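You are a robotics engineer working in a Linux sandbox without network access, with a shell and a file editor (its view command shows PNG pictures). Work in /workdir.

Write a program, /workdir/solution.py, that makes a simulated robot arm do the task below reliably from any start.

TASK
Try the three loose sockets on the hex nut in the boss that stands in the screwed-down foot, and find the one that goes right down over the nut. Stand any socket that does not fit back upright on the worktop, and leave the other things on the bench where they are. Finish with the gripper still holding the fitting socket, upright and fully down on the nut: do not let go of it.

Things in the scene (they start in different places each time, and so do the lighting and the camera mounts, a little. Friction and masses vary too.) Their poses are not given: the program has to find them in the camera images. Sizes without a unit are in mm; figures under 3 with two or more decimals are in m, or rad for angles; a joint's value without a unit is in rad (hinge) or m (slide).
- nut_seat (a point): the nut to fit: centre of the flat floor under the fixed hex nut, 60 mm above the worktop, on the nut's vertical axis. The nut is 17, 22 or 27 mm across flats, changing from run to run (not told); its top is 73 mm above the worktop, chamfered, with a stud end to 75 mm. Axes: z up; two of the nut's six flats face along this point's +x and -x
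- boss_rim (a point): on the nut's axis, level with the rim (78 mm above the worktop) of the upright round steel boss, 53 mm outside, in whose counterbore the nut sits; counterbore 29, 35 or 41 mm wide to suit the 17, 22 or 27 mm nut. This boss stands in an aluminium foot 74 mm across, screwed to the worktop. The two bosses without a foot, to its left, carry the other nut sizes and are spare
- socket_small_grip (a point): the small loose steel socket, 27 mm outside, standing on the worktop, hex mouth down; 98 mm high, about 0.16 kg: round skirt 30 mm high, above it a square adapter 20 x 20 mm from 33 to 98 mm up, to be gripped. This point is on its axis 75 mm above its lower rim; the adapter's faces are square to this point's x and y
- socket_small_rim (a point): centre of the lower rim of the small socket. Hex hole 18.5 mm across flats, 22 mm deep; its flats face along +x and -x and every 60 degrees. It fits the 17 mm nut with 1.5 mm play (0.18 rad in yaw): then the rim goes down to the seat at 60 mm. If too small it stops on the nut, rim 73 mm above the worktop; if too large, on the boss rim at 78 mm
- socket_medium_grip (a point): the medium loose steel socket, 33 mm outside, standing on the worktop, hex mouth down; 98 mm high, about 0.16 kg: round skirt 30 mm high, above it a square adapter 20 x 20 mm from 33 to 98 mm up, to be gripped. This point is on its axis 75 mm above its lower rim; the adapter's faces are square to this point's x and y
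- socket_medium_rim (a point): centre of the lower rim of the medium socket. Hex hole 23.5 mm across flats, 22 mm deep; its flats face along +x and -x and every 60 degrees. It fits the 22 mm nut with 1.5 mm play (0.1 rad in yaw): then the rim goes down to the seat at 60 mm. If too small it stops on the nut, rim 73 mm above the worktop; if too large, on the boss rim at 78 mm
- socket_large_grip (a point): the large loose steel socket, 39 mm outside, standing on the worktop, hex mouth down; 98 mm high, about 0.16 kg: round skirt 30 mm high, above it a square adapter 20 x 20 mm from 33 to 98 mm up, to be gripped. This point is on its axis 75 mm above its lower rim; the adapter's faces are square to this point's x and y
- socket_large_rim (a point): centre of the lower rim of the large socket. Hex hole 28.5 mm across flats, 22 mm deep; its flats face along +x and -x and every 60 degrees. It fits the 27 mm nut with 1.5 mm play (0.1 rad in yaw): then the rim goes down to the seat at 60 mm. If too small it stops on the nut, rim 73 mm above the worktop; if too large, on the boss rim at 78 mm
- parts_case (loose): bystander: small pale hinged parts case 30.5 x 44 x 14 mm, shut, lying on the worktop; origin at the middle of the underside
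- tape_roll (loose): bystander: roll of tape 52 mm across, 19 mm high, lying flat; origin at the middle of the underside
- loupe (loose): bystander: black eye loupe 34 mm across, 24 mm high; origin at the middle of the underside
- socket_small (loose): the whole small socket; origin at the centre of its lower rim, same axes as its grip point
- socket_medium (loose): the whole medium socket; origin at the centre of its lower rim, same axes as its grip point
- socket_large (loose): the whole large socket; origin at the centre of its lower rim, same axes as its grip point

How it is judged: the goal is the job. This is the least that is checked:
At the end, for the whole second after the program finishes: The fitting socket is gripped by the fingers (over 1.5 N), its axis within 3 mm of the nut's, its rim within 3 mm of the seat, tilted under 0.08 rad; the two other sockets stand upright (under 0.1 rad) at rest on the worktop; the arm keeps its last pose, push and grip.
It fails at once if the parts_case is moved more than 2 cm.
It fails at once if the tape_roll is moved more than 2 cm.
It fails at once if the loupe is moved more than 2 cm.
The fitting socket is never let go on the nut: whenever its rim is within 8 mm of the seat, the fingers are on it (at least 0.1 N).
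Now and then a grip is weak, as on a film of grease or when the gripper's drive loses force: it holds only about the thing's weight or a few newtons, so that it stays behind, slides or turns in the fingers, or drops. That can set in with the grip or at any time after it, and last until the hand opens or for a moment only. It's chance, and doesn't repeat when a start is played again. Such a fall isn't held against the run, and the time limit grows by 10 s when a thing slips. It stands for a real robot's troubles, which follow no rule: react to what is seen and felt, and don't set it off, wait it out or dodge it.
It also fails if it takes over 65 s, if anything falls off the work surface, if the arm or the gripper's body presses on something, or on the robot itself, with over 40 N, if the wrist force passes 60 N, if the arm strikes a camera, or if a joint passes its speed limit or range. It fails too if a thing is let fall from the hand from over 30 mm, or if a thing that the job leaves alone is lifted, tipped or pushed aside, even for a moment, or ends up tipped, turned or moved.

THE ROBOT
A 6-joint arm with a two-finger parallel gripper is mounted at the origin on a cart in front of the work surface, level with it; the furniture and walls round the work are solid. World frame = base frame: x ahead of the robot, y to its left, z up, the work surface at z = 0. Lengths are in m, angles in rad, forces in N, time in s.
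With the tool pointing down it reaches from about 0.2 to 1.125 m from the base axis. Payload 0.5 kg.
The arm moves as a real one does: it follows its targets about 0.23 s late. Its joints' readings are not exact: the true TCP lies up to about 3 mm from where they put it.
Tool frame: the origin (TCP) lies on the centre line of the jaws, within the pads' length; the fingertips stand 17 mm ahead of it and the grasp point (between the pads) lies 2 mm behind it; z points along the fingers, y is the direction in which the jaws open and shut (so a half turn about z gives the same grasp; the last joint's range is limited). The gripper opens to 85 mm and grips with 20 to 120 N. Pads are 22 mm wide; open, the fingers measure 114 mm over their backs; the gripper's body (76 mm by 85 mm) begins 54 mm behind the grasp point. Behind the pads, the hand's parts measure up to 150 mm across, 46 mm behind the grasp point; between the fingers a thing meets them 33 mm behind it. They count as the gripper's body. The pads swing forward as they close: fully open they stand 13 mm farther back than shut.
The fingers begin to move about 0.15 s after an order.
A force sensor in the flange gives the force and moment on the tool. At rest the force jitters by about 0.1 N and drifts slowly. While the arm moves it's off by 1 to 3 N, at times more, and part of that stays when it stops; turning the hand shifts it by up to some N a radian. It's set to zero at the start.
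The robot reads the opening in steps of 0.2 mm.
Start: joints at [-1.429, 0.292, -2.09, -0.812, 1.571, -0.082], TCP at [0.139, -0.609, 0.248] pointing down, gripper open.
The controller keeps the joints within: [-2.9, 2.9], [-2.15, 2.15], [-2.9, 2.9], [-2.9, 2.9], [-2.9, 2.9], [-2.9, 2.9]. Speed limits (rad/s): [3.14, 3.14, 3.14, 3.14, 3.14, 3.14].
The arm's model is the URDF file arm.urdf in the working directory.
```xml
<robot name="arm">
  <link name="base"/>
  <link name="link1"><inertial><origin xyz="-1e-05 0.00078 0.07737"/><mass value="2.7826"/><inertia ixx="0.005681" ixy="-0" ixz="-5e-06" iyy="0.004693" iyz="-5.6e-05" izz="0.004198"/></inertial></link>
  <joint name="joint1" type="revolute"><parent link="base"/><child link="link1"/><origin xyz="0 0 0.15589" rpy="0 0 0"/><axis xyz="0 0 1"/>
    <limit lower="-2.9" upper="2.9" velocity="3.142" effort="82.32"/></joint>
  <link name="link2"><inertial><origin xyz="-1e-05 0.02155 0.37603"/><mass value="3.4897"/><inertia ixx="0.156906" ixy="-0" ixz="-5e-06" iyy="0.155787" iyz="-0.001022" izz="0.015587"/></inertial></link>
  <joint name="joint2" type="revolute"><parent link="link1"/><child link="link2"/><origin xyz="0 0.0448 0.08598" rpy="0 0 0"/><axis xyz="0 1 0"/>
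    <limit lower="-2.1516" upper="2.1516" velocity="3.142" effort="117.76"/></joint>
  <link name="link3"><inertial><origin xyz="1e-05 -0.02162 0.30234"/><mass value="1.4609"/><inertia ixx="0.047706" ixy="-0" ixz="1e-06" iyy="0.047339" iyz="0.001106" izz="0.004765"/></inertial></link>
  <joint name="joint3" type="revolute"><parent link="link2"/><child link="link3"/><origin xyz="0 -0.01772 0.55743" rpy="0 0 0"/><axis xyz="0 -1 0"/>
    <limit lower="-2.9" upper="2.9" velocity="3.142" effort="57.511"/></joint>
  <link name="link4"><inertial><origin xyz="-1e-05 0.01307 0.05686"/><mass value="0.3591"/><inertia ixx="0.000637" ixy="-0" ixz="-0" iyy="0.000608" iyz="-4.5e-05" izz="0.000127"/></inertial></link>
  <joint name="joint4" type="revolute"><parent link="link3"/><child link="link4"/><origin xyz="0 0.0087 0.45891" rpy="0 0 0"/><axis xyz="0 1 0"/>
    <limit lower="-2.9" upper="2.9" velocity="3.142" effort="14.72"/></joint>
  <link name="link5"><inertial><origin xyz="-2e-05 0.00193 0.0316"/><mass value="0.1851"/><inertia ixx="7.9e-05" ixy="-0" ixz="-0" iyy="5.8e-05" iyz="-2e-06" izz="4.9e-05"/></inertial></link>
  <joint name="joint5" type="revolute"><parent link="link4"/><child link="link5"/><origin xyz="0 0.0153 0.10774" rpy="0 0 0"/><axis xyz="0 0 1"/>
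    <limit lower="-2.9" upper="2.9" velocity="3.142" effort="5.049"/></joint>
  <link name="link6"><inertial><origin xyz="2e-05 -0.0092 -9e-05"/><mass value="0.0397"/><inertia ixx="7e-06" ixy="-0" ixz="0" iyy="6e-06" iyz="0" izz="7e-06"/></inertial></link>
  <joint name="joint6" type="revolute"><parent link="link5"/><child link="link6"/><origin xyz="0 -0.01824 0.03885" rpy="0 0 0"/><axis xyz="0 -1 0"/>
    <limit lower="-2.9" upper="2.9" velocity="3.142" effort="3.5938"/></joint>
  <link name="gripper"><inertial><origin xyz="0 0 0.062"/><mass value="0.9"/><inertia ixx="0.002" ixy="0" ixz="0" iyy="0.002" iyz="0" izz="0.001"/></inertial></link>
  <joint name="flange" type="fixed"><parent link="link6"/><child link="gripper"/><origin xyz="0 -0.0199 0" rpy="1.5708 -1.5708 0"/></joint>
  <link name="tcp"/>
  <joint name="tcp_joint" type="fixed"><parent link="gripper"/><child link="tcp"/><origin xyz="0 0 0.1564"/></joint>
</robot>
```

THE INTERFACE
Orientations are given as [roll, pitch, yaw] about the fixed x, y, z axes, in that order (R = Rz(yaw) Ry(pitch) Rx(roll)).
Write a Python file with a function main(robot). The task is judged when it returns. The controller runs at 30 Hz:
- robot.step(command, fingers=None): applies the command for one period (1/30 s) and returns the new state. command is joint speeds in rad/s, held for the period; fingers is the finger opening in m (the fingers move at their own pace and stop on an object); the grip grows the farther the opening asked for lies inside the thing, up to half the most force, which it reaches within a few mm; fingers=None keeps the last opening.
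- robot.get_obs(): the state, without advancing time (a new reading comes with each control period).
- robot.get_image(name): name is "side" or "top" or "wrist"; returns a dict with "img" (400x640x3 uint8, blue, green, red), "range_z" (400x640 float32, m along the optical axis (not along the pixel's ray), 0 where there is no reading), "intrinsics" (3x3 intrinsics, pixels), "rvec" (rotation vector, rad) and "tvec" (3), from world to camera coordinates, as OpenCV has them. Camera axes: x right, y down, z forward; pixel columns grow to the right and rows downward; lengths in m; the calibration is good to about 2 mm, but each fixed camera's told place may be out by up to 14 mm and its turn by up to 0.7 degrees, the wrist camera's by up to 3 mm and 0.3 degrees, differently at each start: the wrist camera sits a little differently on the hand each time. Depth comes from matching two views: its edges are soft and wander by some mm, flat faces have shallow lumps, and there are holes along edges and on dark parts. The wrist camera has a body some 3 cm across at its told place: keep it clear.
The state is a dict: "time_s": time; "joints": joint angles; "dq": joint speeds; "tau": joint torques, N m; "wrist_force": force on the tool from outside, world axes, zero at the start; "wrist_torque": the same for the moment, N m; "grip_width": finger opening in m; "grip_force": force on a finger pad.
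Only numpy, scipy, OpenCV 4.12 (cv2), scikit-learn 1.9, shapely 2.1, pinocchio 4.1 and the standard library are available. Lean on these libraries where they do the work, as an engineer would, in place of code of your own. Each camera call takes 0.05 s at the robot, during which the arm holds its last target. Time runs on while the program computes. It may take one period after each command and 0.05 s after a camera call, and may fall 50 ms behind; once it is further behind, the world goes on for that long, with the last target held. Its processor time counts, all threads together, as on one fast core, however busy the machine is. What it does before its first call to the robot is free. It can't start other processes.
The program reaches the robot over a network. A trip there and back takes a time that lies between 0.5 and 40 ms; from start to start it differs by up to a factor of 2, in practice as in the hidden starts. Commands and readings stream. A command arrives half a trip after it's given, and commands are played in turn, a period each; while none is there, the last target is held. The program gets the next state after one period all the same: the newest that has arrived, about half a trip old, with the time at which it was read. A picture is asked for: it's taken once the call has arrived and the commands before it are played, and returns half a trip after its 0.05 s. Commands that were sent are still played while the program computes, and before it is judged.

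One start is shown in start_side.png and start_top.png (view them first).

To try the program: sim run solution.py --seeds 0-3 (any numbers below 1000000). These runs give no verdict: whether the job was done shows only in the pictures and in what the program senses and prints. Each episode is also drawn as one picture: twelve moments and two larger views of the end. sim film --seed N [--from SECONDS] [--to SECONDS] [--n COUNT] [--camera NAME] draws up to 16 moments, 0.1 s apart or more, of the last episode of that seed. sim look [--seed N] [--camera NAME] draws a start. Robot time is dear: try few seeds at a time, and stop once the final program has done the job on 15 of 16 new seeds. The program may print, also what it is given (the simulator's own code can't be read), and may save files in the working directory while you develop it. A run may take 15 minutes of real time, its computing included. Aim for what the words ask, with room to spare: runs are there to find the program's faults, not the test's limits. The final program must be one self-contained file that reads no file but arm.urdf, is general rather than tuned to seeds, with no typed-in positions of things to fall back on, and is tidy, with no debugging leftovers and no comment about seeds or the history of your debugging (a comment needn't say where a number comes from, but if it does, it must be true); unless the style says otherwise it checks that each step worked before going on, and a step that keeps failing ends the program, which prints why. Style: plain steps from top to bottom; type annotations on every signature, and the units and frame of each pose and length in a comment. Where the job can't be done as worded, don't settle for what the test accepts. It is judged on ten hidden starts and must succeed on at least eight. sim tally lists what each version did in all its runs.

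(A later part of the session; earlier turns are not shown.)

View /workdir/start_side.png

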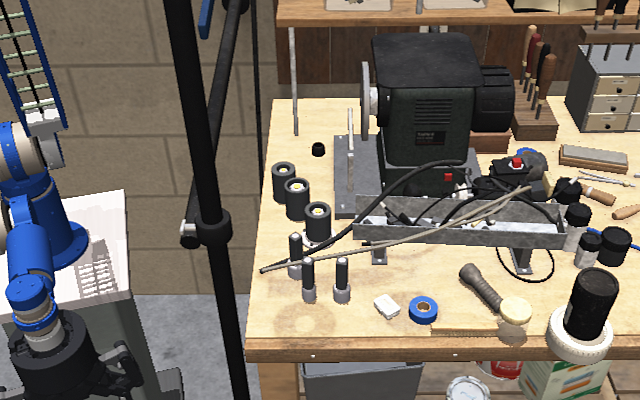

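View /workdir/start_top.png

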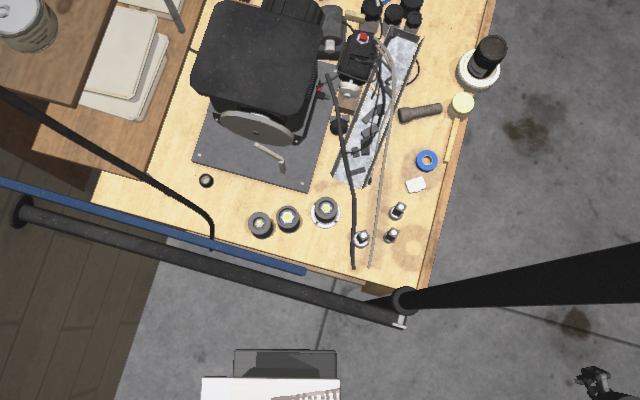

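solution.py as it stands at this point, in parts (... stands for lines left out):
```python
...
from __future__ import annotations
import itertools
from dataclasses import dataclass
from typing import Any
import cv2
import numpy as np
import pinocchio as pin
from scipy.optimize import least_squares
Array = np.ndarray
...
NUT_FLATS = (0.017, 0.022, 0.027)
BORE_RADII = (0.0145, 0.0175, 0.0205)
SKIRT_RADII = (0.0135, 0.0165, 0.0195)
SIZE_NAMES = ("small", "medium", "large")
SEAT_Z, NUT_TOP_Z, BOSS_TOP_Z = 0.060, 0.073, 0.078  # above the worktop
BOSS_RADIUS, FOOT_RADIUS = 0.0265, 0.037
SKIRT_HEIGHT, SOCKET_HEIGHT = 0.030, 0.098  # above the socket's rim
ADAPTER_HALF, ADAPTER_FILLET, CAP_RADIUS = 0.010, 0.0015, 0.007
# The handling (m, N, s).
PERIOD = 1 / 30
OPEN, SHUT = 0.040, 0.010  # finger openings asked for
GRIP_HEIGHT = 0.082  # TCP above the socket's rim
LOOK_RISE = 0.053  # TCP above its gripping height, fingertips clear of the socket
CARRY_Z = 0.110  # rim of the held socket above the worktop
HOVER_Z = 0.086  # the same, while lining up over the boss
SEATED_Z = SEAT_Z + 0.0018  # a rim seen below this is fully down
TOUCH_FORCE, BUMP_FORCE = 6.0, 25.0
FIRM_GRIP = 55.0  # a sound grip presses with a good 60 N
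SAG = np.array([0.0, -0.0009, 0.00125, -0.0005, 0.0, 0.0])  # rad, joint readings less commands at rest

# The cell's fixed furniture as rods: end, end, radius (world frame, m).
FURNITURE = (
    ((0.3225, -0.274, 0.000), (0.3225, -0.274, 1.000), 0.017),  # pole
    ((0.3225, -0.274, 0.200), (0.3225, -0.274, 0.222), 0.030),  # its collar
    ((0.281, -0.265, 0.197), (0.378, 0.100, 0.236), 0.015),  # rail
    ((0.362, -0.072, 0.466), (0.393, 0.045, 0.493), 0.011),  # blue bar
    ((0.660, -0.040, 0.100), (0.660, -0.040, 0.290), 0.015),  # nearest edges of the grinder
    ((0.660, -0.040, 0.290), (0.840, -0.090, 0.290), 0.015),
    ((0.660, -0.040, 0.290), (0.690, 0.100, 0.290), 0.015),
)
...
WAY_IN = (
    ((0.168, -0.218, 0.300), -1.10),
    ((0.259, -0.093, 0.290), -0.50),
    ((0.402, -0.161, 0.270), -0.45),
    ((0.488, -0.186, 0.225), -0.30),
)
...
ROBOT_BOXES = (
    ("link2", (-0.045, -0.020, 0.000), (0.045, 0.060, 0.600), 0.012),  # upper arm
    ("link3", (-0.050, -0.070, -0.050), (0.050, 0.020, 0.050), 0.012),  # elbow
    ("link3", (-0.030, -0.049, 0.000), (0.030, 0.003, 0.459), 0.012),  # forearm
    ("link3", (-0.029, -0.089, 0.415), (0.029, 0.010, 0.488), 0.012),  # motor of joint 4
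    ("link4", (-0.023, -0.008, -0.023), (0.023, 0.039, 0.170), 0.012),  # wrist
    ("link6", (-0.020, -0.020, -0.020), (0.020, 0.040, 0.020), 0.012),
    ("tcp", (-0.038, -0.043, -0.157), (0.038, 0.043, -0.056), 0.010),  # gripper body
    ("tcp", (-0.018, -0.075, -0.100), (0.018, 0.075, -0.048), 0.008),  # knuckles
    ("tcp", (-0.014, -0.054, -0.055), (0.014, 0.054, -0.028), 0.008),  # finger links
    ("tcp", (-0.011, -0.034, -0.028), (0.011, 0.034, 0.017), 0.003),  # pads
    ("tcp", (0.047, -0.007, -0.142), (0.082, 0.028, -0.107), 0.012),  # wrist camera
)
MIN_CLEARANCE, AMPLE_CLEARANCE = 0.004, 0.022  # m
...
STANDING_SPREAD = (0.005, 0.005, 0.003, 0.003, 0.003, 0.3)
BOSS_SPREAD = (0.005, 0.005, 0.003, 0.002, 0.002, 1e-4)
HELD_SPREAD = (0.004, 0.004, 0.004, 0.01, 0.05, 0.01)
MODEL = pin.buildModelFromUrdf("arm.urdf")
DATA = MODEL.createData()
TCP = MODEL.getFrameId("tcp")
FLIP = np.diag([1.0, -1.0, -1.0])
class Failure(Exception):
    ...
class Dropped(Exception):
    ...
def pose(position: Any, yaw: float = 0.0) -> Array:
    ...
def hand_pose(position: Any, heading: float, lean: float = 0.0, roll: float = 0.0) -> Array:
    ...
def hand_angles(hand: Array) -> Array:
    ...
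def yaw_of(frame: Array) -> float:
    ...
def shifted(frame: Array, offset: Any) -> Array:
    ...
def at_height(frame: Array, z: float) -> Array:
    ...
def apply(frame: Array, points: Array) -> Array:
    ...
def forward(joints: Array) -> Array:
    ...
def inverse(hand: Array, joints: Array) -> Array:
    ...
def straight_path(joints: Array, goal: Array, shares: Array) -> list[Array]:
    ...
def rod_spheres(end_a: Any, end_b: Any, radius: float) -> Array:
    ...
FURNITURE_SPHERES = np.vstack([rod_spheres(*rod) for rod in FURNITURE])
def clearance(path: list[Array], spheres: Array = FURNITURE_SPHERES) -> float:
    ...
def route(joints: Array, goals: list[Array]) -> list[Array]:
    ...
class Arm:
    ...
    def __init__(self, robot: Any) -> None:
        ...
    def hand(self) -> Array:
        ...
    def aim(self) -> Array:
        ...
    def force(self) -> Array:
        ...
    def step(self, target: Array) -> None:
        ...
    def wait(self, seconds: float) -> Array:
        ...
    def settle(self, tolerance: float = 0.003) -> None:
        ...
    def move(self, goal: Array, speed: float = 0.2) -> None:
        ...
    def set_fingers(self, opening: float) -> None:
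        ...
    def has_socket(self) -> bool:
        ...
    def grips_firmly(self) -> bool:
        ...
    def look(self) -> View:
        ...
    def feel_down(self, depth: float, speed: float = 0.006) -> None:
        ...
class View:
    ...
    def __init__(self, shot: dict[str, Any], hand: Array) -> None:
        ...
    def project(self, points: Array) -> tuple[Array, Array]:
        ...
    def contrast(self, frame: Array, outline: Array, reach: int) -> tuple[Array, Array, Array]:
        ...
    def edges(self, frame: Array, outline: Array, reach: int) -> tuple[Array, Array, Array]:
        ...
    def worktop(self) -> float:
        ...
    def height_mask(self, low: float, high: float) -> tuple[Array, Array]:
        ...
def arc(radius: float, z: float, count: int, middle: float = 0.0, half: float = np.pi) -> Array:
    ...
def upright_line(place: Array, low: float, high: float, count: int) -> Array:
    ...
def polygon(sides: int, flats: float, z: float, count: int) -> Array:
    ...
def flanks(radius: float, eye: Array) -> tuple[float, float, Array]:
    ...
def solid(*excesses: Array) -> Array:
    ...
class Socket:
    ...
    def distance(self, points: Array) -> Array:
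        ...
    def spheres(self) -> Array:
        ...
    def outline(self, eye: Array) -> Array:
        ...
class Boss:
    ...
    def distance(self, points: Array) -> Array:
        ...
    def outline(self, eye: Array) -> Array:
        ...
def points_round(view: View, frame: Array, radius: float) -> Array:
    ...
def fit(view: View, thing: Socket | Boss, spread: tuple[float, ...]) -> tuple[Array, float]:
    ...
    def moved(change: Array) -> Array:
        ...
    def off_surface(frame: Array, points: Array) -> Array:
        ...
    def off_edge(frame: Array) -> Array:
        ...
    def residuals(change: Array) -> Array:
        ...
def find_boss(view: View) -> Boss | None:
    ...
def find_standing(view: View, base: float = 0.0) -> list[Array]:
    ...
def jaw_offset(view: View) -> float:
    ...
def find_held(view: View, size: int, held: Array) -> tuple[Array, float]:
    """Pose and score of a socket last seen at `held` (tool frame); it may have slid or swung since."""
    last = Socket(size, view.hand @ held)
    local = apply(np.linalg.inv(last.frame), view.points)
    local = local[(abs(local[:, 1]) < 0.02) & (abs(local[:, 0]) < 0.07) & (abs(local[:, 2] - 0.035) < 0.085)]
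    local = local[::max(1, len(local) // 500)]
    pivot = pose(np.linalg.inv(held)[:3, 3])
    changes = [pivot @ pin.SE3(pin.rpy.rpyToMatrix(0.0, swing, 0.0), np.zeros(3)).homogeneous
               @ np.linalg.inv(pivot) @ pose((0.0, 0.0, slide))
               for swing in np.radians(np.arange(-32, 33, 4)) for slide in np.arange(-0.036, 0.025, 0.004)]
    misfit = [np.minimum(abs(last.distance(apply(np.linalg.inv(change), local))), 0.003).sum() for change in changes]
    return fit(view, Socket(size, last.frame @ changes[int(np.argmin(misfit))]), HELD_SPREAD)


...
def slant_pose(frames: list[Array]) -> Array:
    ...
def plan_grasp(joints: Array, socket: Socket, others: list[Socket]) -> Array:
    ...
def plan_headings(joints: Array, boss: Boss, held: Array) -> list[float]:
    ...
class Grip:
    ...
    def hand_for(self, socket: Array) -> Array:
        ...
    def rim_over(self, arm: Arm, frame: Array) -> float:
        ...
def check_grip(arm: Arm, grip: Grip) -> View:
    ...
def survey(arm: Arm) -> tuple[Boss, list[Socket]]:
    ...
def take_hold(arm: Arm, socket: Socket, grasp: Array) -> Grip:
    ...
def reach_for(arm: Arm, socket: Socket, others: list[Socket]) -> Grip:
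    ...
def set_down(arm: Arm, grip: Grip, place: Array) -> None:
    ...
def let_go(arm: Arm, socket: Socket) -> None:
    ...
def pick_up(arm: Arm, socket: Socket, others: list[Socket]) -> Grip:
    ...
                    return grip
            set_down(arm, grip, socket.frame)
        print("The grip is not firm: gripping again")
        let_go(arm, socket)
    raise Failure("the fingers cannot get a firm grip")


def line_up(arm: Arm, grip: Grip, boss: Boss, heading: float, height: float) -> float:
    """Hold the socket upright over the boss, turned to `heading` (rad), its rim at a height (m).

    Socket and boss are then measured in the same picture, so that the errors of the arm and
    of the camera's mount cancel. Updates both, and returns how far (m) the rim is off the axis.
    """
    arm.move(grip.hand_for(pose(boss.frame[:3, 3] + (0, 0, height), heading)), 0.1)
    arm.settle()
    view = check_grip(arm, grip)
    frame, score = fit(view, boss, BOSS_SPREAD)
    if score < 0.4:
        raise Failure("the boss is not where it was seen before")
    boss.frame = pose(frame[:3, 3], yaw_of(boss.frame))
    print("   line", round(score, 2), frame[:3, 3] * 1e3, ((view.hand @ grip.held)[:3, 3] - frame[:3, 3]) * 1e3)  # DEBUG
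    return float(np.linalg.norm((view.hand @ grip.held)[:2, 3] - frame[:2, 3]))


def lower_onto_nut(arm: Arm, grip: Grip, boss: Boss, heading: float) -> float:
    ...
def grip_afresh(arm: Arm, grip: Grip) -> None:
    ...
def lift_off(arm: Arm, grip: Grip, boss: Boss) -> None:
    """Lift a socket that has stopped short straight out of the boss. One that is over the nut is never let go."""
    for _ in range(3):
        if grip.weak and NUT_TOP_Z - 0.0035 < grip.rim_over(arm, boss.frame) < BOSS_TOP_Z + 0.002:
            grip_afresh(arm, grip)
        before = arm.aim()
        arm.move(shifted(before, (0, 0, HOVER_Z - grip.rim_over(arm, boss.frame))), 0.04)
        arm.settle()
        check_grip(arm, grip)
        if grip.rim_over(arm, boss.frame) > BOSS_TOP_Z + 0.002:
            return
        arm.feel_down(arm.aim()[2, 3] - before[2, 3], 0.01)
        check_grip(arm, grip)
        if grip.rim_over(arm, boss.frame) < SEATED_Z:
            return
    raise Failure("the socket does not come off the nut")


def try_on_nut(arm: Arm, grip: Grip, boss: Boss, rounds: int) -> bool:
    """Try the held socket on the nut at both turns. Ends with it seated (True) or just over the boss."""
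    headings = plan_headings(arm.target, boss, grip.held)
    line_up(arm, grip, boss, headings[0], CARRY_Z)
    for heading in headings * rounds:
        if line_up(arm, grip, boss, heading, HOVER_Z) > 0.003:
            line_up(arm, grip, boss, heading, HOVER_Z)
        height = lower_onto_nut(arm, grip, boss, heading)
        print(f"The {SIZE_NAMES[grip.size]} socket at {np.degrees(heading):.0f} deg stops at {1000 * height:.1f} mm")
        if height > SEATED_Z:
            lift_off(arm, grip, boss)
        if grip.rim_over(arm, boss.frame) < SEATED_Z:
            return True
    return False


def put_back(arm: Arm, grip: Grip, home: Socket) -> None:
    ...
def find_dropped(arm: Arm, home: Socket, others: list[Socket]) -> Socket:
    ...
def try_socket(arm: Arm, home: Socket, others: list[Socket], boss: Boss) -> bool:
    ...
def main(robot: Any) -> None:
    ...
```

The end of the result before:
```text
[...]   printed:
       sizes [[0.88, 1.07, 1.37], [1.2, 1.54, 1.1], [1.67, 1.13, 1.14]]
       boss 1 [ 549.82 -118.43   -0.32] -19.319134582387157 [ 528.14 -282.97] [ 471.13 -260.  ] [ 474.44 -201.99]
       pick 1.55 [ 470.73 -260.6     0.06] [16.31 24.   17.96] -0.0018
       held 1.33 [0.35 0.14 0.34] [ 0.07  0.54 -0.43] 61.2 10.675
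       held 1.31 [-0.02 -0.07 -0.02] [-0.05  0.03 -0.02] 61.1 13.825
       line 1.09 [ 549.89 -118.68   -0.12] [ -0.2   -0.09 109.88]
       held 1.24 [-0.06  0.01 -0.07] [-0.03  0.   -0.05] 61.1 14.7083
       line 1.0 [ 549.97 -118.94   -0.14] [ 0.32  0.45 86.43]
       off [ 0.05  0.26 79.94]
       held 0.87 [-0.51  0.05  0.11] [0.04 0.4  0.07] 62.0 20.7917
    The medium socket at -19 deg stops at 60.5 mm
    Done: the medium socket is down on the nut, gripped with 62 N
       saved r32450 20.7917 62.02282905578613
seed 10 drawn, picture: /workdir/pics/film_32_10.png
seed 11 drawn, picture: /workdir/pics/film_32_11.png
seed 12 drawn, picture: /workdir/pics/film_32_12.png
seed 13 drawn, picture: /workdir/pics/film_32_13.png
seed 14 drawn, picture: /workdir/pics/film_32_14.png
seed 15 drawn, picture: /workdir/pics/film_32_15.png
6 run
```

```bash
cd /workdir; python3 -c "
import pickle,numpy as np,cv2
from solution import *
np.set_printoptions(precision=1,suppress=True,linewidth=190)
L,S=pickle.load(open('d/r97105.pkl','rb'))
cv2.imwrite('a.png',np.hstack([s[1]['img'][:,130:500] for s in S[-3:]]))
for l in L[-45::2]: print(l[1],forward(l[2]['joints'])[:3,3]*1e3,l[2]['wrist_force'],l[2]['grip_width'],l[2]['grip_force'])
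"; cp d/r97105.pkl d/bad.pkl
```

View /workdir/a.png

```text
0.01 [ 545.8 -142.4  192.3] [-5.6 -1.2  0.7] 0.019136 62.25730061531067
0.01 [ 547.3 -142.9  188.7] [-4.5 -1.9  1. ] 0.019136 62.26812958717346
0.026 [ 546.6 -142.6  183. ] [-6.2 -1.4  0. ] 0.019136 62.2467577457428
0.026 [ 545.3 -142.1  177.8] [-6.4 -0.6 -0.3] 0.019136 62.193671464920044
0.026 [ 544.5 -141.8  174.1] [-6.7 -0.6  1.2] 0.020424 0.0
0.026 [ 544.5 -141.8  172.2] [-6.2 -0.6  2.4] 0.025944 0.0
0.026 [ 544.6 -141.8  171.2] [-6.2 -1.1  2.4] 0.025944 0.0
0.026 [ 544.3 -141.8  170.4] [-6.  -0.5  2.3] 0.025944 0.0
0.01 [ 544.1 -141.7  169.8] [-6.  -1.   2.2] 0.025944 0.0
0.01 [ 543.8 -141.6  169.3] [-5.9 -1.1  2.5] 0.025392 0.0
0.01 [ 543.8 -141.5  169.1] [-4.9 -0.7  2.1] 0.0184 60.36461773755832
0.01 [ 543.8 -141.5  169. ] [-5.2 -0.5  2. ] 0.0184 60.312848227175664
0.01 [ 543.9 -141.6  168.9] [-5.1 -0.9  2.4] 0.0184 60.32553555727759
0.01 [ 543.9 -141.5  168.9] [-5.5 -0.4  2.9] 0.0184 60.37498162432598
0.01 [ 544.  -141.6  168.8] [-5.4 -0.9  4. ] 0.0184 60.480911085585376
0.01 [ 544.1 -141.6  168.8] [-5.9 -0.1  5.2] 0.0184 60.603547171176615
0.01 [ 544.3 -141.7  168.7] [-5.9 -0.4  6.3] 0.0184 60.745662806689324
0.01 [ 544.5 -141.7  168.6] [-6.  -0.4  8.4] 0.0184 60.954667638334286
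0.01 [ 544.5 -141.7  168.5] [-6.2  0.   9.7] 0.0184 61.11704049627406
0.01 [ 544.5 -141.8  168.5] [-6.2 -0.2  9.9] 0.0184 61.089770984362985
0.01 [ 544.5 -141.8  168.4] [-5.5 -1.8  8.1] 0.0184 60.416364151387825
0.01 [ 544.5 -141.8  168.4] [-5.4 -0.7  4.5] 0.018768 48.26469540596008
0.01 [ 544.2 -141.7  168.2] [-5.9 -1.   4.5] 0.019504 17.79860258102417
```

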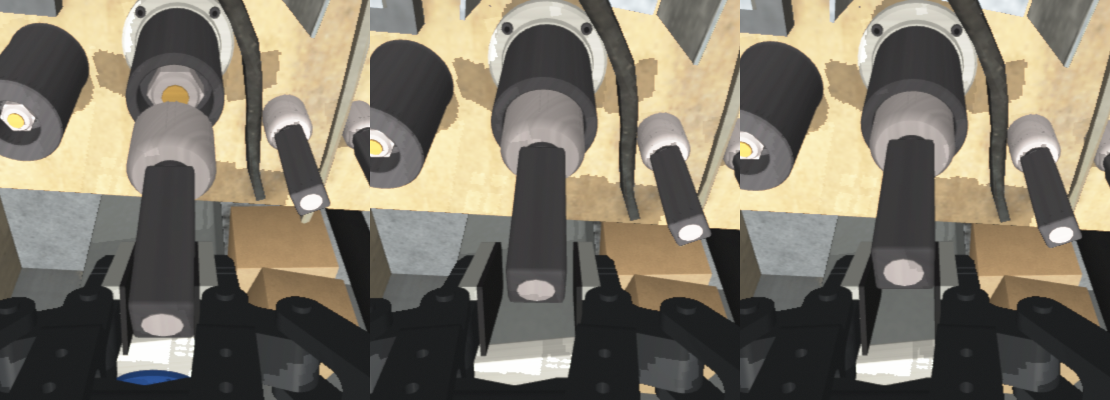

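```bash
cd /workdir; python3 - <<'E'
s=open('solution.py').read()
def rep(a,b):
    global s
    assert s.count(a)==1,a
    s=s.replace(a,b)
rep('''    local = apply(np.linalg.inv(last.frame), view.points)
''','''    lowest = BOSS_TOP_Z + 0.004 if last.frame[2, 3] > 0.05 else 0.0  # m; the boss's wall resembles a skirt
    local = apply(np.linalg.inv(last.frame), view.points[view.points[:, 2] > lowest])
''')
rep("SEATED_Z = SEAT_Z + 0.0018  # a rim seen below this is fully down\n","")
rep('''def line_up(''','''def is_seated(arm: Arm, grip: Grip, boss: Boss) -> bool:
    """Whether the socket, as last seen, is fully down over the nut."""
    socket = np.linalg.inv(boss.frame) @ arm.hand() @ grip.held  # boss's frame
    if socket[2, 3] > SEAT_Z + 0.0022:
        return False
    if socket[2, 3] < SEAT_Z - 0.003 or np.hypot(*socket[:2, 3]) > 0.004 or np.hypot(*socket[:2, 2]) > 0.06:
        raise Failure("the socket is seen at the seat's depth, but not upright on the nut")
    return True


def line_up(''')
rep('''        if grip.rim_over(arm, boss.frame) < SEATED_Z:
            return
''','''        if is_seated(arm, grip, boss):
            return
''')
rep('''        if height > SEATED_Z:
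            lift_off(arm, grip, boss)
        if grip.rim_over(arm, boss.frame) < SEATED_Z:
''','''        if not is_seated(arm, grip, boss):
            lift_off(arm, grip, boss)
        if is_seated(arm, grip, boss):  # a loose socket may also slide home while it is being lifted
''')
rep('"""Lift a socket that has stopped short straight out of the boss. One that is over the nut is never let go."""','"""Lift a socket that has stopped short out of the boss, never letting go of one that is over the nut."""')
open('dbg.py','w').write(s)
open('solution.py','w').write(''.join(l for l in s.splitlines(True) if '# DEBUG' not in l))
E
python3 -c "
from solution import *
import pickle
np.set_printoptions(precision=2,suppress=True,linewidth=190)
for f,k in (('bad',2),('r18586',0),('r35888',2),('r43429',1)):
  L,S=pickle.load(open('d/%s.pkl'%f,'rb'))
  s=S[-1];v=View(s[1],forward(s[2]['joints']));h,l,_=hand_angles(v.hand)
  print(*[np.r_[(r:=find_held(v,k,np.linalg.inv(v.hand)@pose((*v.hand[:2,3],z),h)))[0][:3,3]*1e3,r[1]] for z in (.056,.06,.072,.086)])
"; awk 'length>120{print FILENAME": "FNR}' solution.py; cat solution.py
```

```text
[ 545.28 -143.54   71.49    1.32] [ 545.28 -143.54   71.49    1.32] [ 545.28 -143.54   71.49    1.32] [ 545.31 -143.55   71.47    1.3 ]
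[ 536.45 -115.54   59.89    0.88] [ 536.45 -115.54   59.89    0.88] [ 536.45 -115.54   59.89    0.88] [ 536.35 -115.5    59.87    0.88]
[ 553.76 -138.8    58.9     0.92] [ 553.76 -138.8    58.9     0.92] [ 553.76 -138.8    58.9     0.92] [ 553.77 -138.8    58.92    0.96]
[ 553.31 -123.21   57.2     0.78] [ 553.31 -123.21   57.2     0.78] [ 553.31 -123.21   57.2     0.78] [ 553.45 -123.32   57.28    0.72]
"""Find the socket that fits the nut in the footed boss, and hold it down on the nut.

Lengths are in m, angles in rad, forces in N, times in s. A pose is a 4x4 matrix in the
world (base) frame unless its comment names another frame. A size is 0, 1 or 2: small,
medium or large. The frame of a socket is at the centre of its lower rim; the frame of
the boss is on the nut's axis, level with the worktop; both have z up.

The arm reaches the bench through a gap between a pole and a bar. With the hand vertical
its wrist would strike them, so the hand leans about the jaws' axis; the socket stays upright.
"""
from __future__ import annotations

import itertools
from dataclasses import dataclass
from typing import Any

import cv2
import numpy as np
import pinocchio as pin
from scipy.optimize import least_squares

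Array = np.ndarray

# The parts (m). Triples go by size.
NUT_FLATS = (0.017, 0.022, 0.027)
BORE_RADII = (0.0145, 0.0175, 0.0205)
SKIRT_RADII = (0.0135, 0.0165, 0.0195)
SIZE_NAMES = ("small", "medium", "large")
SEAT_Z, NUT_TOP_Z, BOSS_TOP_Z = 0.060, 0.073, 0.078  # above the worktop
BOSS_RADIUS, FOOT_RADIUS = 0.0265, 0.037
SKIRT_HEIGHT, SOCKET_HEIGHT = 0.030, 0.098  # above the socket's rim
ADAPTER_HALF, ADAPTER_FILLET, CAP_RADIUS = 0.010, 0.0015, 0.007

# The handling (m, N, s).
PERIOD = 1 / 30
OPEN, SHUT = 0.040, 0.010  # finger openings asked for
GRIP_HEIGHT = 0.082  # TCP above the socket's rim
LOOK_RISE = 0.053  # TCP above its gripping height, fingertips clear of the socket
CARRY_Z = 0.110  # rim of the held socket above the worktop
HOVER_Z = 0.086  # the same, while lining up over the boss
TOUCH_FORCE, BUMP_FORCE = 6.0, 25.0
FIRM_GRIP = 55.0  # a sound grip presses with a good 60 N
SAG = np.array([0.0, -0.0009, 0.00125, -0.0005, 0.0, 0.0])  # rad, joint readings less commands at rest

# The cell's fixed furniture as rods: end, end, radius (world frame, m).
FURNITURE = (
    ((0.3225, -0.274, 0.000), (0.3225, -0.274, 1.000), 0.017),  # pole
    ((0.3225, -0.274, 0.200), (0.3225, -0.274, 0.222), 0.030),  # its collar
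    ((0.281, -0.265, 0.197), (0.378, 0.100, 0.236), 0.015),  # rail
    ((0.362, -0.072, 0.466), (0.393, 0.045, 0.493), 0.011),  # blue bar
    ((0.660, -0.040, 0.100), (0.660, -0.040, 0.290), 0.015),  # nearest edges of the grinder
    ((0.660, -0.040, 0.290), (0.840, -0.090, 0.290), 0.015),
    ((0.660, -0.040, 0.290), (0.690, 0.100, 0.290), 0.015),
)
# The way in: round the pole, over the rail, to where the wrist camera overlooks the work.
# TCP position (world frame, m) and heading of the vertical hand (rad).
WAY_IN = (
    ((0.168, -0.218, 0.300), -1.10),
    ((0.259, -0.093, 0.290), -0.50),
    ((0.402, -0.161, 0.270), -0.45),
    ((0.488, -0.186, 0.225), -0.30),
)
# Boxes round the robot: frame, low corner, high corner, rounding (in that frame, m).
ROBOT_BOXES = (
    ("link2", (-0.045, -0.020, 0.000), (0.045, 0.060, 0.600), 0.012),  # upper arm
    ("link3", (-0.050, -0.070, -0.050), (0.050, 0.020, 0.050), 0.012),  # elbow
    ("link3", (-0.030, -0.049, 0.000), (0.030, 0.003, 0.459), 0.012),  # forearm
    ("link3", (-0.029, -0.089, 0.415), (0.029, 0.010, 0.488), 0.012),  # motor of joint 4
    ("link4", (-0.023, -0.008, -0.023), (0.023, 0.039, 0.170), 0.012),  # wrist
    ("link6", (-0.020, -0.020, -0.020), (0.020, 0.040, 0.020), 0.012),
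    ("tcp", (-0.038, -0.043, -0.157), (0.038, 0.043, -0.056), 0.010),  # gripper body
    ("tcp", (-0.018, -0.075, -0.100), (0.018, 0.075, -0.048), 0.008),  # knuckles
    ("tcp", (-0.014, -0.054, -0.055), (0.014, 0.054, -0.028), 0.008),  # finger links
    ("tcp", (-0.011, -0.034, -0.028), (0.011, 0.034, 0.017), 0.003),  # pads
    ("tcp", (0.047, -0.007, -0.142), (0.082, 0.028, -0.107), 0.012),  # wrist camera
)
MIN_CLEARANCE, AMPLE_CLEARANCE = 0.004, 0.022  # m

# How far a fit may stray from its guess: x, y, z (m), turns about x, y, z (rad), thing's frame.
STANDING_SPREAD = (0.005, 0.005, 0.003, 0.003, 0.003, 0.3)
BOSS_SPREAD = (0.005, 0.005, 0.003, 0.002, 0.002, 1e-4)
HELD_SPREAD = (0.004, 0.004, 0.004, 0.01, 0.05, 0.01)

MODEL = pin.buildModelFromUrdf("arm.urdf")
DATA = MODEL.createData()
TCP = MODEL.getFrameId("tcp")
FLIP = np.diag([1.0, -1.0, -1.0])


class Failure(Exception):
    """A step failed in a way that ends the program."""


class Dropped(Exception):
    """The socket has left the fingers."""


# ---------------------------------------------------------------- geometry

def pose(position: Any, yaw: float = 0.0) -> Array:
    """Upright pose from a position (m) and a turn about z (rad)."""
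    return pin.SE3(pin.rpy.rpyToMatrix(0.0, 0.0, yaw), np.array(position, float)).homogeneous


def hand_pose(position: Any, heading: float, lean: float = 0.0, roll: float = 0.0) -> Array:
    """TCP pose at a position (m), the camera facing `heading` and the hand leaning that way (rad)."""
    turn = pin.rpy.rpyToMatrix(roll, lean, heading) @ FLIP
    return pin.SE3(turn, np.array(position, float)).homogeneous


def hand_angles(hand: Array) -> Array:
    """Heading, lean and roll (rad) of a TCP pose."""
    return pin.rpy.matrixToRpy(hand[:3, :3] @ FLIP)[::-1]


def yaw_of(frame: Array) -> float:
    """Direction (rad) of a pose's x axis, seen from above."""
    return float(np.arctan2(frame[1, 0], frame[0, 0]))


def shifted(frame: Array, offset: Any) -> Array:
    """A pose moved by an offset (world frame, m)."""
    return pose(offset) @ frame


def at_height(frame: Array, z: float) -> Array:
    """A pose moved straight up or down to height z (m)."""
    return shifted(frame, (0.0, 0.0, z - frame[2, 3]))


def apply(frame: Array, points: Array) -> Array:
    """Points (m) given in a frame, expressed in that frame's parent."""
    return points @ frame[:3, :3].T + frame[:3, 3]


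def forward(joints: Array) -> Array:
    """TCP pose for joint angles (rad). Leaves every link's pose in DATA."""
    pin.framesForwardKinematics(MODEL, DATA, joints)
    return DATA.oMf[TCP].homogeneous


def inverse(hand: Array, joints: Array) -> Array:
    """Joint angles (rad) for a TCP pose, near the given ones."""
    for _ in range(50):
        now = forward(joints)
        error = np.r_[hand[:3, 3] - now[:3, 3], pin.log3(hand[:3, :3] @ now[:3, :3].T)]
        if np.abs(error).max() < 1e-6:
            return joints
        jacobian = pin.computeFrameJacobian(MODEL, DATA, joints, TCP, pin.LOCAL_WORLD_ALIGNED)
        step = np.linalg.solve(jacobian, error)
        joints = joints + step * min(1.0, 0.3 / np.abs(step).max())
    raise Failure("a pose is out of reach")


def straight_path(joints: Array, goal: Array, shares: Array) -> list[Array]:
    """Joint angles (rad) at the given shares (0 to 1) of a straight move to a TCP pose."""
    start = forward(joints)
    first, last = np.r_[start[:3, 3], hand_angles(start)], np.r_[goal[:3, 3], hand_angles(goal)]
    path = []
    for share in shares:
        between = first + share * (last - first)
        joints = inverse(hand_pose(between[:3], *between[3:]), joints)
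        path.append(joints)
    return path


def rod_spheres(end_a: Any, end_b: Any, radius: float) -> Array:
    """Spheres (x, y, z, radius; world frame, m) that fill a rod."""
    count = int(np.linalg.norm(np.subtract(end_a, end_b)) / 0.012) + 2
    return np.c_[np.linspace(end_a, end_b, count), np.full(count, radius)]


FURNITURE_SPHERES = np.vstack([rod_spheres(*rod) for rod in FURNITURE])


def clearance(path: list[Array], spheres: Array = FURNITURE_SPHERES) -> float:
    """Least gap (m) between the robot and some spheres along a list of joint angles (rad)."""
    least = np.inf
    for joints in path:
        forward(joints)
        for name, low, high, rounding in ROBOT_BOXES:
            frame = DATA.oMf[MODEL.getFrameId(name)]
            local = (spheres[:, :3] - frame.translation) @ frame.rotation
            nearest = np.clip(local, np.add(low, rounding), np.subtract(high, rounding))
            least = min(least, np.min(np.linalg.norm(local - nearest, axis=1) - spheres[:, 3]) - rounding)
    return float(least)


def route(joints: Array, goals: list[Array]) -> list[Array]:
    """Joint angles (rad) sampled along straight moves through some TCP poses."""
    path = [joints]
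    for goal in goals:
        path += straight_path(path[-1], goal, np.linspace(0.0, 1.0, 7)[1:])
    return path[1:]


# ---------------------------------------------------------------- the arm

class Arm:
    """Streams joint targets, and watches the wrist force and the grip."""

    def __init__(self, robot: Any) -> None:
        self.robot = robot
        self.state = robot.get_obs()
        self.target = np.array(self.state["joints"]) + SAG  # rad, where the joints are wanted
        self.opening = OPEN  # m

    def hand(self) -> Array:
        """TCP pose by the joints' readings."""
        return forward(np.array(self.state["joints"]))

    def aim(self) -> Array:
        """TCP pose that the arm is heading for."""
        return forward(self.target)

    def force(self) -> Array:
        """Force on the tool (world axes, N)."""
        return np.array(self.state["wrist_force"])

    def step(self, target: Array) -> None:
        """Head for joint angles (rad) for one period."""
        self.state = self.robot.step((target - self.target) / PERIOD, self.opening)
        self.target = target

    def wait(self, seconds: float) -> Array:
        """Keep the target; returns the mean force (world axes, N) over the last readings."""
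        forces = []
        for _ in range(round(seconds / PERIOD)):
            self.step(self.target)
            forces.append(self.force())
        return np.mean(forces[-4:], axis=0)

    def settle(self, tolerance: float = 0.003) -> None:
        """Wait for the TCP to rest within a tolerance (m) of its aim; the joints stick for a while."""
        self.wait(0.3)
        for _ in range(round(2.0 / PERIOD)):
            error = (self.hand()[:3, 3] - self.aim()[:3, 3]) * (1.0, 1.0, 0.3)
            if np.linalg.norm(error) < tolerance and np.abs(self.state["dq"]).max() < 0.008:
                return
            self.step(self.target)

    def move(self, goal: Array, speed: float = 0.2) -> None:
        """Move straight to a TCP pose at a mean speed (m/s), if the furniture allows it."""
        start = self.aim()
        distance = np.linalg.norm(goal[:3, 3] - start[:3, 3])
        turn = np.abs(hand_angles(goal) - hand_angles(start)).max()
        seconds = max(distance / speed, turn / min(8 * speed, 1.0), np.sqrt(distance / speed) * 0.8, 0.2)
        t = np.linspace(0.0, 1.0, int(seconds / PERIOD) + 2)[1:]
        path = straight_path(self.target, goal, 10 * t**3 - 15 * t**4 + 6 * t**5)
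        if clearance(path[::-3]) < MIN_CLEARANCE:
            raise Failure("the furniture blocks the arm's way")
        before = self.force()
        for index, joints in enumerate(path):
            self.step(joints)
            if np.linalg.norm(self.force() - before) > BUMP_FORCE:
                for back in path[max(index - 15, 0):index][::-2]:
                    self.step(back)
                raise Failure("the hand bumped into something")

    def set_fingers(self, opening: float) -> None:
        """Ask for an opening (m) and give the fingers time to get there."""
        self.opening = opening
        self.wait(0.7)

    def has_socket(self) -> bool:
        """Whether the shut fingers are kept apart by an adapter."""
        return self.state["grip_width"] > SHUT + 0.002

    def grips_firmly(self) -> bool:
        """Whether the fingers press with their full force."""
        return self.state["grip_force"] > FIRM_GRIP

    def look(self) -> View:
        """A picture from the wrist camera, with the arm at rest."""
        return View(self.robot.get_image("wrist"), self.hand())

    def feel_down(self, depth: float, speed: float = 0.006) -> None:
        """Lower the TCP at a speed (m/s) until it is stopped or has gone `depth` (m), yielding sideways."""
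        unloaded = self.wait(0.15)
        goal = self.aim()
        for _ in range(round(depth / speed / PERIOD)):
            push = self.force() - unloaded
            if push[2] > TOUCH_FORCE:
                self.step(inverse(at_height(goal, self.hand()[2, 3]), self.target))
                break
            sideways = np.sign(push[:2]) * np.clip(np.abs(push[:2]) - 1.5, 0.0, 8.0)  # N
            goal = shifted(goal, PERIOD * np.r_[0.0002 * sideways, -speed])
            self.step(inverse(goal, self.target))
        self.wait(0.3)


# ---------------------------------------------------------------- seeing

class View:
    """One picture from the wrist camera, and the TCP pose at which it was taken."""

    def __init__(self, shot: dict[str, Any], hand: Array) -> None:
        self.hand = hand
        intrinsics = np.asarray(shot["intrinsics"], float)
        self.focal, self.centre = np.diag(intrinsics)[:2], intrinsics[:2, 2]  # pixels
        turn = cv2.Rodrigues(np.asarray(shot["rvec"], float))[0]
        self.from_world = pin.SE3(turn, np.ravel(shot["tvec"]).astype(float)).homogeneous
        self.camera = np.linalg.inv(self.from_world)
        lab = cv2.cvtColor(shot["img"].astype(np.float32) / 255, cv2.COLOR_BGR2Lab)
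        self.colour = cv2.GaussianBlur(lab * np.float32([1.0, 1.5, 1.5]), (0, 0), 0.7)
        self.depth = shot["range_z"]
        kernel = np.ones((3, 3), np.uint8)
        far = cv2.dilate(self.depth, kernel)
        near = cv2.erode(np.where(self.depth > 0, self.depth, far), kernel)
        rows, columns = np.nonzero((self.depth > 0) & (self.depth < 0.5) & (far - near < 0.035 * self.depth))
        rays = np.c_[(np.c_[columns, rows] - self.centre) / self.focal, np.ones(len(rows))]
        self.points = apply(self.camera, rays * self.depth[rows, columns, None])  # world frame, m

    def project(self, points: Array) -> tuple[Array, Array]:
        """Pixels and depths (m) of points (world frame, m)."""
        local = apply(self.from_world, points)
        return local[:, :2] / local[:, 2:] * self.focal + self.centre, local[:, 2]

    def contrast(self, frame: Array, outline: Array, reach: int) -> tuple[Array, Array, Array]:
        """Colour contrast across an outline given in a frame, in half-pixel steps to `reach` each side.

        Returns the outline's pixels, its normals in the picture, and a row of contrasts per
        point, which is zero where the point is hidden.
        """
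        pixels, depth = self.project(apply(frame, outline[:, :3]))
< truncated lines 330-550 >
...2] > lowest])
    local = local[(abs(local[:, 1]) < 0.02) & (abs(local[:, 0]) < 0.07) & (abs(local[:, 2] - 0.035) < 0.085)]
    local = local[::max(1, len(local) // 500)]
    pivot = pose(np.linalg.inv(held)[:3, 3])
    changes = [pivot @ pin.SE3(pin.rpy.rpyToMatrix(0.0, swing, 0.0), np.zeros(3)).homogeneous
               @ np.linalg.inv(pivot) @ pose((0.0, 0.0, slide))
               for swing in np.radians(np.arange(-32, 33, 4)) for slide in np.arange(-0.036, 0.025, 0.004)]
    misfit = [np.minimum(abs(last.distance(apply(np.linalg.inv(change), local))), 0.003).sum() for change in changes]
    return fit(view, Socket(size, last.frame @ changes[int(np.argmin(misfit))]), HELD_SPREAD)


# ---------------------------------------------------------------- planning

def slant_pose(frames: list[Array]) -> Array:
    """A TCP pose, clear of the furniture, from which the camera sees the sides of sockets at these poses."""
    return hand_pose(np.mean([frame[:3, 3] for frame in frames], axis=0) + (0.025, 0.015, 0.17), -0.15, 0.45)


def plan_grasp(joints: Array, socket: Socket, others: list[Socket]) -> Array:
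    """The TCP pose on a standing socket's flats that leaves the arm most room, at a small lean."""
    neighbours = np.vstack([other.spheres() for other in others])
    first = (yaw_of(socket.frame) + np.pi / 2) % (np.pi / 2) - np.pi / 2
    options = []
    for heading, lean in itertools.product((first, first + np.pi / 2), np.radians([20, 24, 28, 32, 36])):
        grasp = hand_pose(socket.frame[:3, 3] + (0, 0, GRIP_HEIGHT), heading, lean)
        down = route(inverse(shifted(grasp, (0, 0, CARRY_Z)), joints), [grasp])
        room = min(clearance(down), clearance(down[-2:], neighbours) + 0.005, AMPLE_CLEARANCE)
        options.append((room - 0.005 * lean - 0.001 * abs(heading), grasp))
    return max(options, key=lambda option: option[0])[1]


def plan_headings(joints: Array, boss: Boss, held: Array) -> list[float]:
    """Two turns (rad) of the held socket, 30 degrees apart, in one of which its hole matches the nut.

    The square adapter does not show which pair of its faces the hole's flats follow.
    """
    first = (yaw_of(boss.frame) + np.pi / 2) % (np.pi / 6) - np.pi / 2 - np.pi / 6
    headings = first + np.pi / 6 * np.arange(6)
    rooms = []
    for heading in headings:
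        socket = pose(boss.frame[:3, 3], heading)
        goals = [shifted(socket, (0, 0, z)) @ np.linalg.inv(held) for z in (CARRY_Z, SEAT_Z)]
        rooms.append(min(clearance(route(joints, goals)), AMPLE_CLEARANCE) - 0.002 * abs(heading + 0.5))
    best = int(np.argmax(np.minimum(rooms[:-1], rooms[1:])))
    return [headings[best + 1], headings[best]]


# ---------------------------------------------------------------- the steps

@dataclass
class Grip:
    """A socket in the fingers."""
    size: int
    held: Array  # its pose in the tool frame
    weak: bool = False  # it has moved in the fingers, or they have lost force

    def hand_for(self, socket: Array) -> Array:
        """The TCP pose that puts the socket at a pose."""
        return socket @ np.linalg.inv(self.held)

    def rim_over(self, arm: Arm, frame: Array) -> float:
        """Height (m) of the socket's rim above the origin of a pose."""
        return float((arm.hand() @ self.held)[2, 3] - frame[2, 3])


def check_grip(arm: Arm, grip: Grip) -> View:
    """See how the socket sits in the fingers now, and note any slip. Returns the picture."""
    for _ in range(3):
        if not arm.has_socket():
            raise Dropped
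        view = arm.look()
        frame, score = find_held(view, grip.size, grip.held)
        if score > 0.5:
            break
        arm.wait(0.3)
    else:
        raise Failure("the socket in the fingers cannot be made out")
    change = np.linalg.inv(view.hand @ grip.held) @ frame
    grip.held = np.linalg.inv(view.hand) @ frame
    if abs(change[2, 3]) > 0.0025 or np.hypot(*change[:2, 2]) > 0.05 or not arm.grips_firmly():
        moved = 1000 * np.linalg.norm(change[:3, 3])  # mm
        print(f"The grip is weak: {arm.state['grip_force']:.0f} N, the rim has moved {moved:.1f} mm")
        grip.weak = True
    return view


def survey(arm: Arm) -> tuple[Boss, list[Socket]]:
    """Look from above, then from a slant that shows the skirts. Returns the sockets by size."""
    overlook = arm.aim()
    for turn in (0.0, 0.3, -0.3):  # rad; a turn of the hand changes what its fingers hide
        arm.move(overlook @ pose((0, 0, 0), turn))
        arm.settle()
        above = arm.look()
        boss, frames = find_boss(above), find_standing(above)
        if boss is not None and len(frames) == 3:
            break
    else:
        raise Failure("the boss with the foot and three standing sockets are not all in sight")
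    arm.move(slant_pose(frames))
    arm.settle()
    slant = arm.look()
    fits = [[fit(slant, Socket(size, frame), STANDING_SPREAD) for size in range(3)] for frame in frames]
    order = max(itertools.permutations(range(3)), key=lambda o: sum(fits[o[size]][size][1] for size in range(3)))
    return boss, [Socket(size, fits[order[size]][size][0]) for size in range(3)]


def take_hold(arm: Arm, socket: Socket, grasp: Array) -> Grip:
    """Move the open fingers to a TCP pose on a standing socket, and shut them."""
    arm.move(grasp, 0.08)
    arm.settle(0.001)
    grip = Grip(socket.size, np.linalg.inv(arm.hand()) @ socket.frame)
    arm.set_fingers(SHUT)
    if not arm.has_socket():
        raise Dropped
    return grip


def reach_for(arm: Arm, socket: Socket, others: list[Socket]) -> Grip:
    """Measure a standing socket from close by, which updates its pose, and grip it."""
    grasp = plan_grasp(arm.target, socket, others)
    heading, lean, _ = hand_angles(grasp)
    arm.move(shifted(grasp, (0, 0, LOOK_RISE)))
    arm.settle()
    view = arm.look()
    frame, score = fit(view, socket, STANDING_SPREAD)
    if score < 0.7:
        raise Dropped
    heading += (yaw_of(frame) - heading + np.pi / 4) % (np.pi / 2) - np.pi / 4
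    socket.frame = pose(frame[:3, 3], heading)
    grasp = hand_pose(frame[:3, 3] + (0, 0, GRIP_HEIGHT), heading, lean) @ pose((0, -jaw_offset(view), 0))
    arm.move(shifted(grasp, (0, 0, LOOK_RISE - 0.01)))
    return take_hold(arm, socket, grasp)


def set_down(arm: Arm, grip: Grip, place: Array) -> None:
    """Lower the held socket until it stands at a pose straight below it."""
    for gap in (0.040, 0.005):  # m; a socket that is sliding hangs lower each time
        if grip.rim_over(arm, place) > gap:
            arm.move(grip.hand_for(shifted(place, (0, 0, gap))), 0.1)
            arm.settle()
            check_grip(arm, grip)
    arm.feel_down(max(grip.rim_over(arm, place), 0.0) + 0.002)
    check_grip(arm, grip)
    if grip.rim_over(arm, place) > 0.004:
        raise Failure("the socket does not come down to where it stood")


def let_go(arm: Arm, socket: Socket) -> None:
    """Open the fingers on a standing socket and rise clear of it."""
    arm.set_fingers(OPEN)
    arm.move(at_height(arm.aim(), socket.frame[2, 3] + GRIP_HEIGHT + LOOK_RISE), 0.1)


def pick_up(arm: Arm, socket: Socket, others: list[Socket]) -> Grip:
    """Lift a standing socket to carrying height; if the grip is weak, put it down and start again."""
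    for _ in range(4):
        grip = reach_for(arm, socket, others)
        if arm.grips_firmly():
            arm.move(shifted(arm.aim(), (0, 0, 0.010)), 0.03)
            arm.settle()
            check_grip(arm, grip)
            if not grip.weak:
                arm.move(shifted(arm.aim(), (0, 0, CARRY_Z - socket.frame[2, 3] - 0.010)), 0.1)
                if arm.grips_firmly():
                    return grip
            set_down(arm, grip, socket.frame)
        print("The grip is not firm: gripping again")
        let_go(arm, socket)
    raise Failure("the fingers cannot get a firm grip")


def is_seated(arm: Arm, grip: Grip, boss: Boss) -> bool:
    """Whether the socket, as last seen, is fully down over the nut."""
    socket = np.linalg.inv(boss.frame) @ arm.hand() @ grip.held  # boss's frame
    if socket[2, 3] > SEAT_Z + 0.0022:
        return False
    if socket[2, 3] < SEAT_Z - 0.003 or np.hypot(*socket[:2, 3]) > 0.004 or np.hypot(*socket[:2, 2]) > 0.06:
        raise Failure("the socket is seen at the seat's depth, but not upright on the nut")
    return True


def line_up(arm: Arm, grip: Grip, boss: Boss, heading: float, height: float) -> float:
    """Hold the socket upright over the boss, turned to `heading` (rad), its rim at a height (m).

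    Socket and boss are then measured in the same picture, so that the errors of the arm and
    of the camera's mount cancel. Updates both, and returns how far (m) the rim is off the axis.
    """
    arm.move(grip.hand_for(pose(boss.frame[:3, 3] + (0, 0, height), heading)), 0.1)
    arm.settle()
    view = check_grip(arm, grip)
    frame, score = fit(view, boss, BOSS_SPREAD)
    if score < 0.4:
        raise Failure("the boss is not where it was seen before")
    boss.frame = pose(frame[:3, 3], yaw_of(boss.frame))
    return float(np.linalg.norm((view.hand @ grip.held)[:2, 3] - frame[:2, 3]))


def lower_onto_nut(arm: Arm, grip: Grip, boss: Boss, heading: float) -> float:
    """Lower the socket, turned to `heading` (rad), until it stops. Returns its rim's height (m)."""
    start = BOSS_TOP_Z + 0.002  # m, rim above the worktop
    if grip.rim_over(arm, boss.frame) > start:
        arm.move(grip.hand_for(pose(boss.frame[:3, 3] + (0, 0, start), heading)), 0.02)
        arm.settle(0.0003)
    arm.feel_down(grip.rim_over(arm, boss.frame) - SEAT_Z + 0.004)
    check_grip(arm, grip)
    return grip.rim_over(arm, boss.frame)


def grip_afresh(arm: Arm, grip: Grip) -> None:
    """Open and shut the fingers on a socket that rests on top of the nut or of the boss."""
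    print("The grip is not firm: gripping again")
    socket = Socket(grip.size, arm.hand() @ grip.held)
    heading, lean, _ = hand_angles(arm.aim())
    arm.set_fingers(2 * ADAPTER_HALF + 0.010)
    grasp = hand_pose(apply(socket.frame, np.array([0, 0, GRIP_HEIGHT])), heading, lean)
    jaws = (np.linalg.inv(grasp) @ arm.aim())[1, 3]  # m, along the tool's y axis
    grip.held, grip.weak = take_hold(arm, socket, grasp @ pose((0, jaws, 0))).held, False


def lift_off(arm: Arm, grip: Grip, boss: Boss) -> None:
    """Lift a socket that has stopped short out of the boss, never letting go of one that is over the nut."""
    for _ in range(3):
        if grip.weak and NUT_TOP_Z - 0.0035 < grip.rim_over(arm, boss.frame) < BOSS_TOP_Z + 0.002:
            grip_afresh(arm, grip)
        before = arm.aim()
        arm.move(shifted(before, (0, 0, HOVER_Z - grip.rim_over(arm, boss.frame))), 0.04)
        arm.settle()
        check_grip(arm, grip)
        if grip.rim_over(arm, boss.frame) > BOSS_TOP_Z + 0.002:
            return
        arm.feel_down(arm.aim()[2, 3] - before[2, 3], 0.01)
        check_grip(arm, grip)
        if is_seated(arm, grip, boss):
            return
    raise Failure("the socket does not come off the nut")


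def try_on_nut(arm: Arm, grip: Grip, boss: Boss, rounds: int) -> bool:
    """Try the held socket on the nut at both turns. Ends with it seated (True) or just over the boss."""
    headings = plan_headings(arm.target, boss, grip.held)
    line_up(arm, grip, boss, headings[0], CARRY_Z)
    for heading in headings * rounds:
        if line_up(arm, grip, boss, heading, HOVER_Z) > 0.003:
            line_up(arm, grip, boss, heading, HOVER_Z)
        height = lower_onto_nut(arm, grip, boss, heading)
        print(f"The {SIZE_NAMES[grip.size]} socket at {np.degrees(heading):.0f} deg stops at {1000 * height:.1f} mm")
        if not is_seated(arm, grip, boss):
            lift_off(arm, grip, boss)
        if is_seated(arm, grip, boss):  # a loose socket may also slide home while it is being lifted
            return True
    return False


def put_back(arm: Arm, grip: Grip, home: Socket) -> None:
    """Stand the held socket where it came from, let go, and see that it stands."""
    arm.move(grip.hand_for(at_height(arm.aim() @ grip.held, CARRY_Z)), 0.1)
    arm.move(grip.hand_for(at_height(home.frame, CARRY_Z)), 0.1)
    set_down(arm, grip, home.frame)
    let_go(arm, home)
    arm.settle()
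    if fit(arm.look(), home, STANDING_SPREAD)[1] < 0.7:
        raise Failure("the socket that was put back is not standing")


def find_dropped(arm: Arm, home: Socket, others: list[Socket]) -> Socket:
    """Back away and find where a lost socket now stands, on the worktop or on the boss."""
    print("The socket is out of the fingers: looking for it")
    arm.set_fingers(OPEN)
    between = at_height(slant_pose([socket.frame for socket in (home, *others)]), 0.21)
    arm.move(at_height(arm.aim(), between[2, 3]), 0.1)
    arm.move(between)
    arm.move(hand_pose(*WAY_IN[-1]))
    arm.settle()
    view = arm.look()
    frames = [frame for base in (0.0, SEAT_Z, BOSS_TOP_Z - 0.002) for frame in find_standing(view, base)]
    if len(frames) != 3:
        raise Failure("a socket has fallen over")
    for other in others:
        other.frame = frames.pop(int(np.argmin([np.linalg.norm((f - other.frame)[:3, 3]) for f in frames])))
    arm.move(between)
    return Socket(home.size, fit(view, Socket(home.size, frames[0]), STANDING_SPREAD)[0])


def try_socket(arm: Arm, home: Socket, others: list[Socket], boss: Boss) -> bool:
    """Try one socket. It ends seated and gripped (True), or standing on the worktop again."""
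    socket = home
    for _ in range(3):
        try:
            if abs(socket.frame[2, 3] - boss.frame[2, 3] - SEAT_Z) < 0.004:  # it has fallen over the nut
                grip = reach_for(arm, socket, others)
                arm.feel_down(0.003)
                check_grip(arm, grip)
                return True
            grip = pick_up(arm, socket, others)
            if try_on_nut(arm, grip, boss, rounds=2 if socket.size == boss.size else 1):
                return True
            put_back(arm, grip, home)
            return False
        except Dropped:
            socket = find_dropped(arm, home, others)
    raise Failure(f"the {SIZE_NAMES[socket.size]} socket keeps getting lost")


def main(robot: Any) -> None:
    """Go in, survey the bench, and try the sockets, the likeliest first."""
    arm = Arm(robot)
    try:
        for position, heading in WAY_IN:
            arm.move(hand_pose(position, heading), 0.22)
        boss, sockets = survey(arm)
        for socket in sorted(sockets, key=lambda socket: abs(socket.size - boss.size)):
            if try_socket(arm, socket, [other for other in sockets if other is not socket], boss):
                print(f"Done: the {SIZE_NAMES[socket.size]} socket is down on the nut, "
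                      f"gripped with {arm.state['grip_force']:.0f} N")
                return
        raise Failure("none of the sockets goes down over the nut")
    except Failure as why:
        print(f"Stopped: {why}")
```

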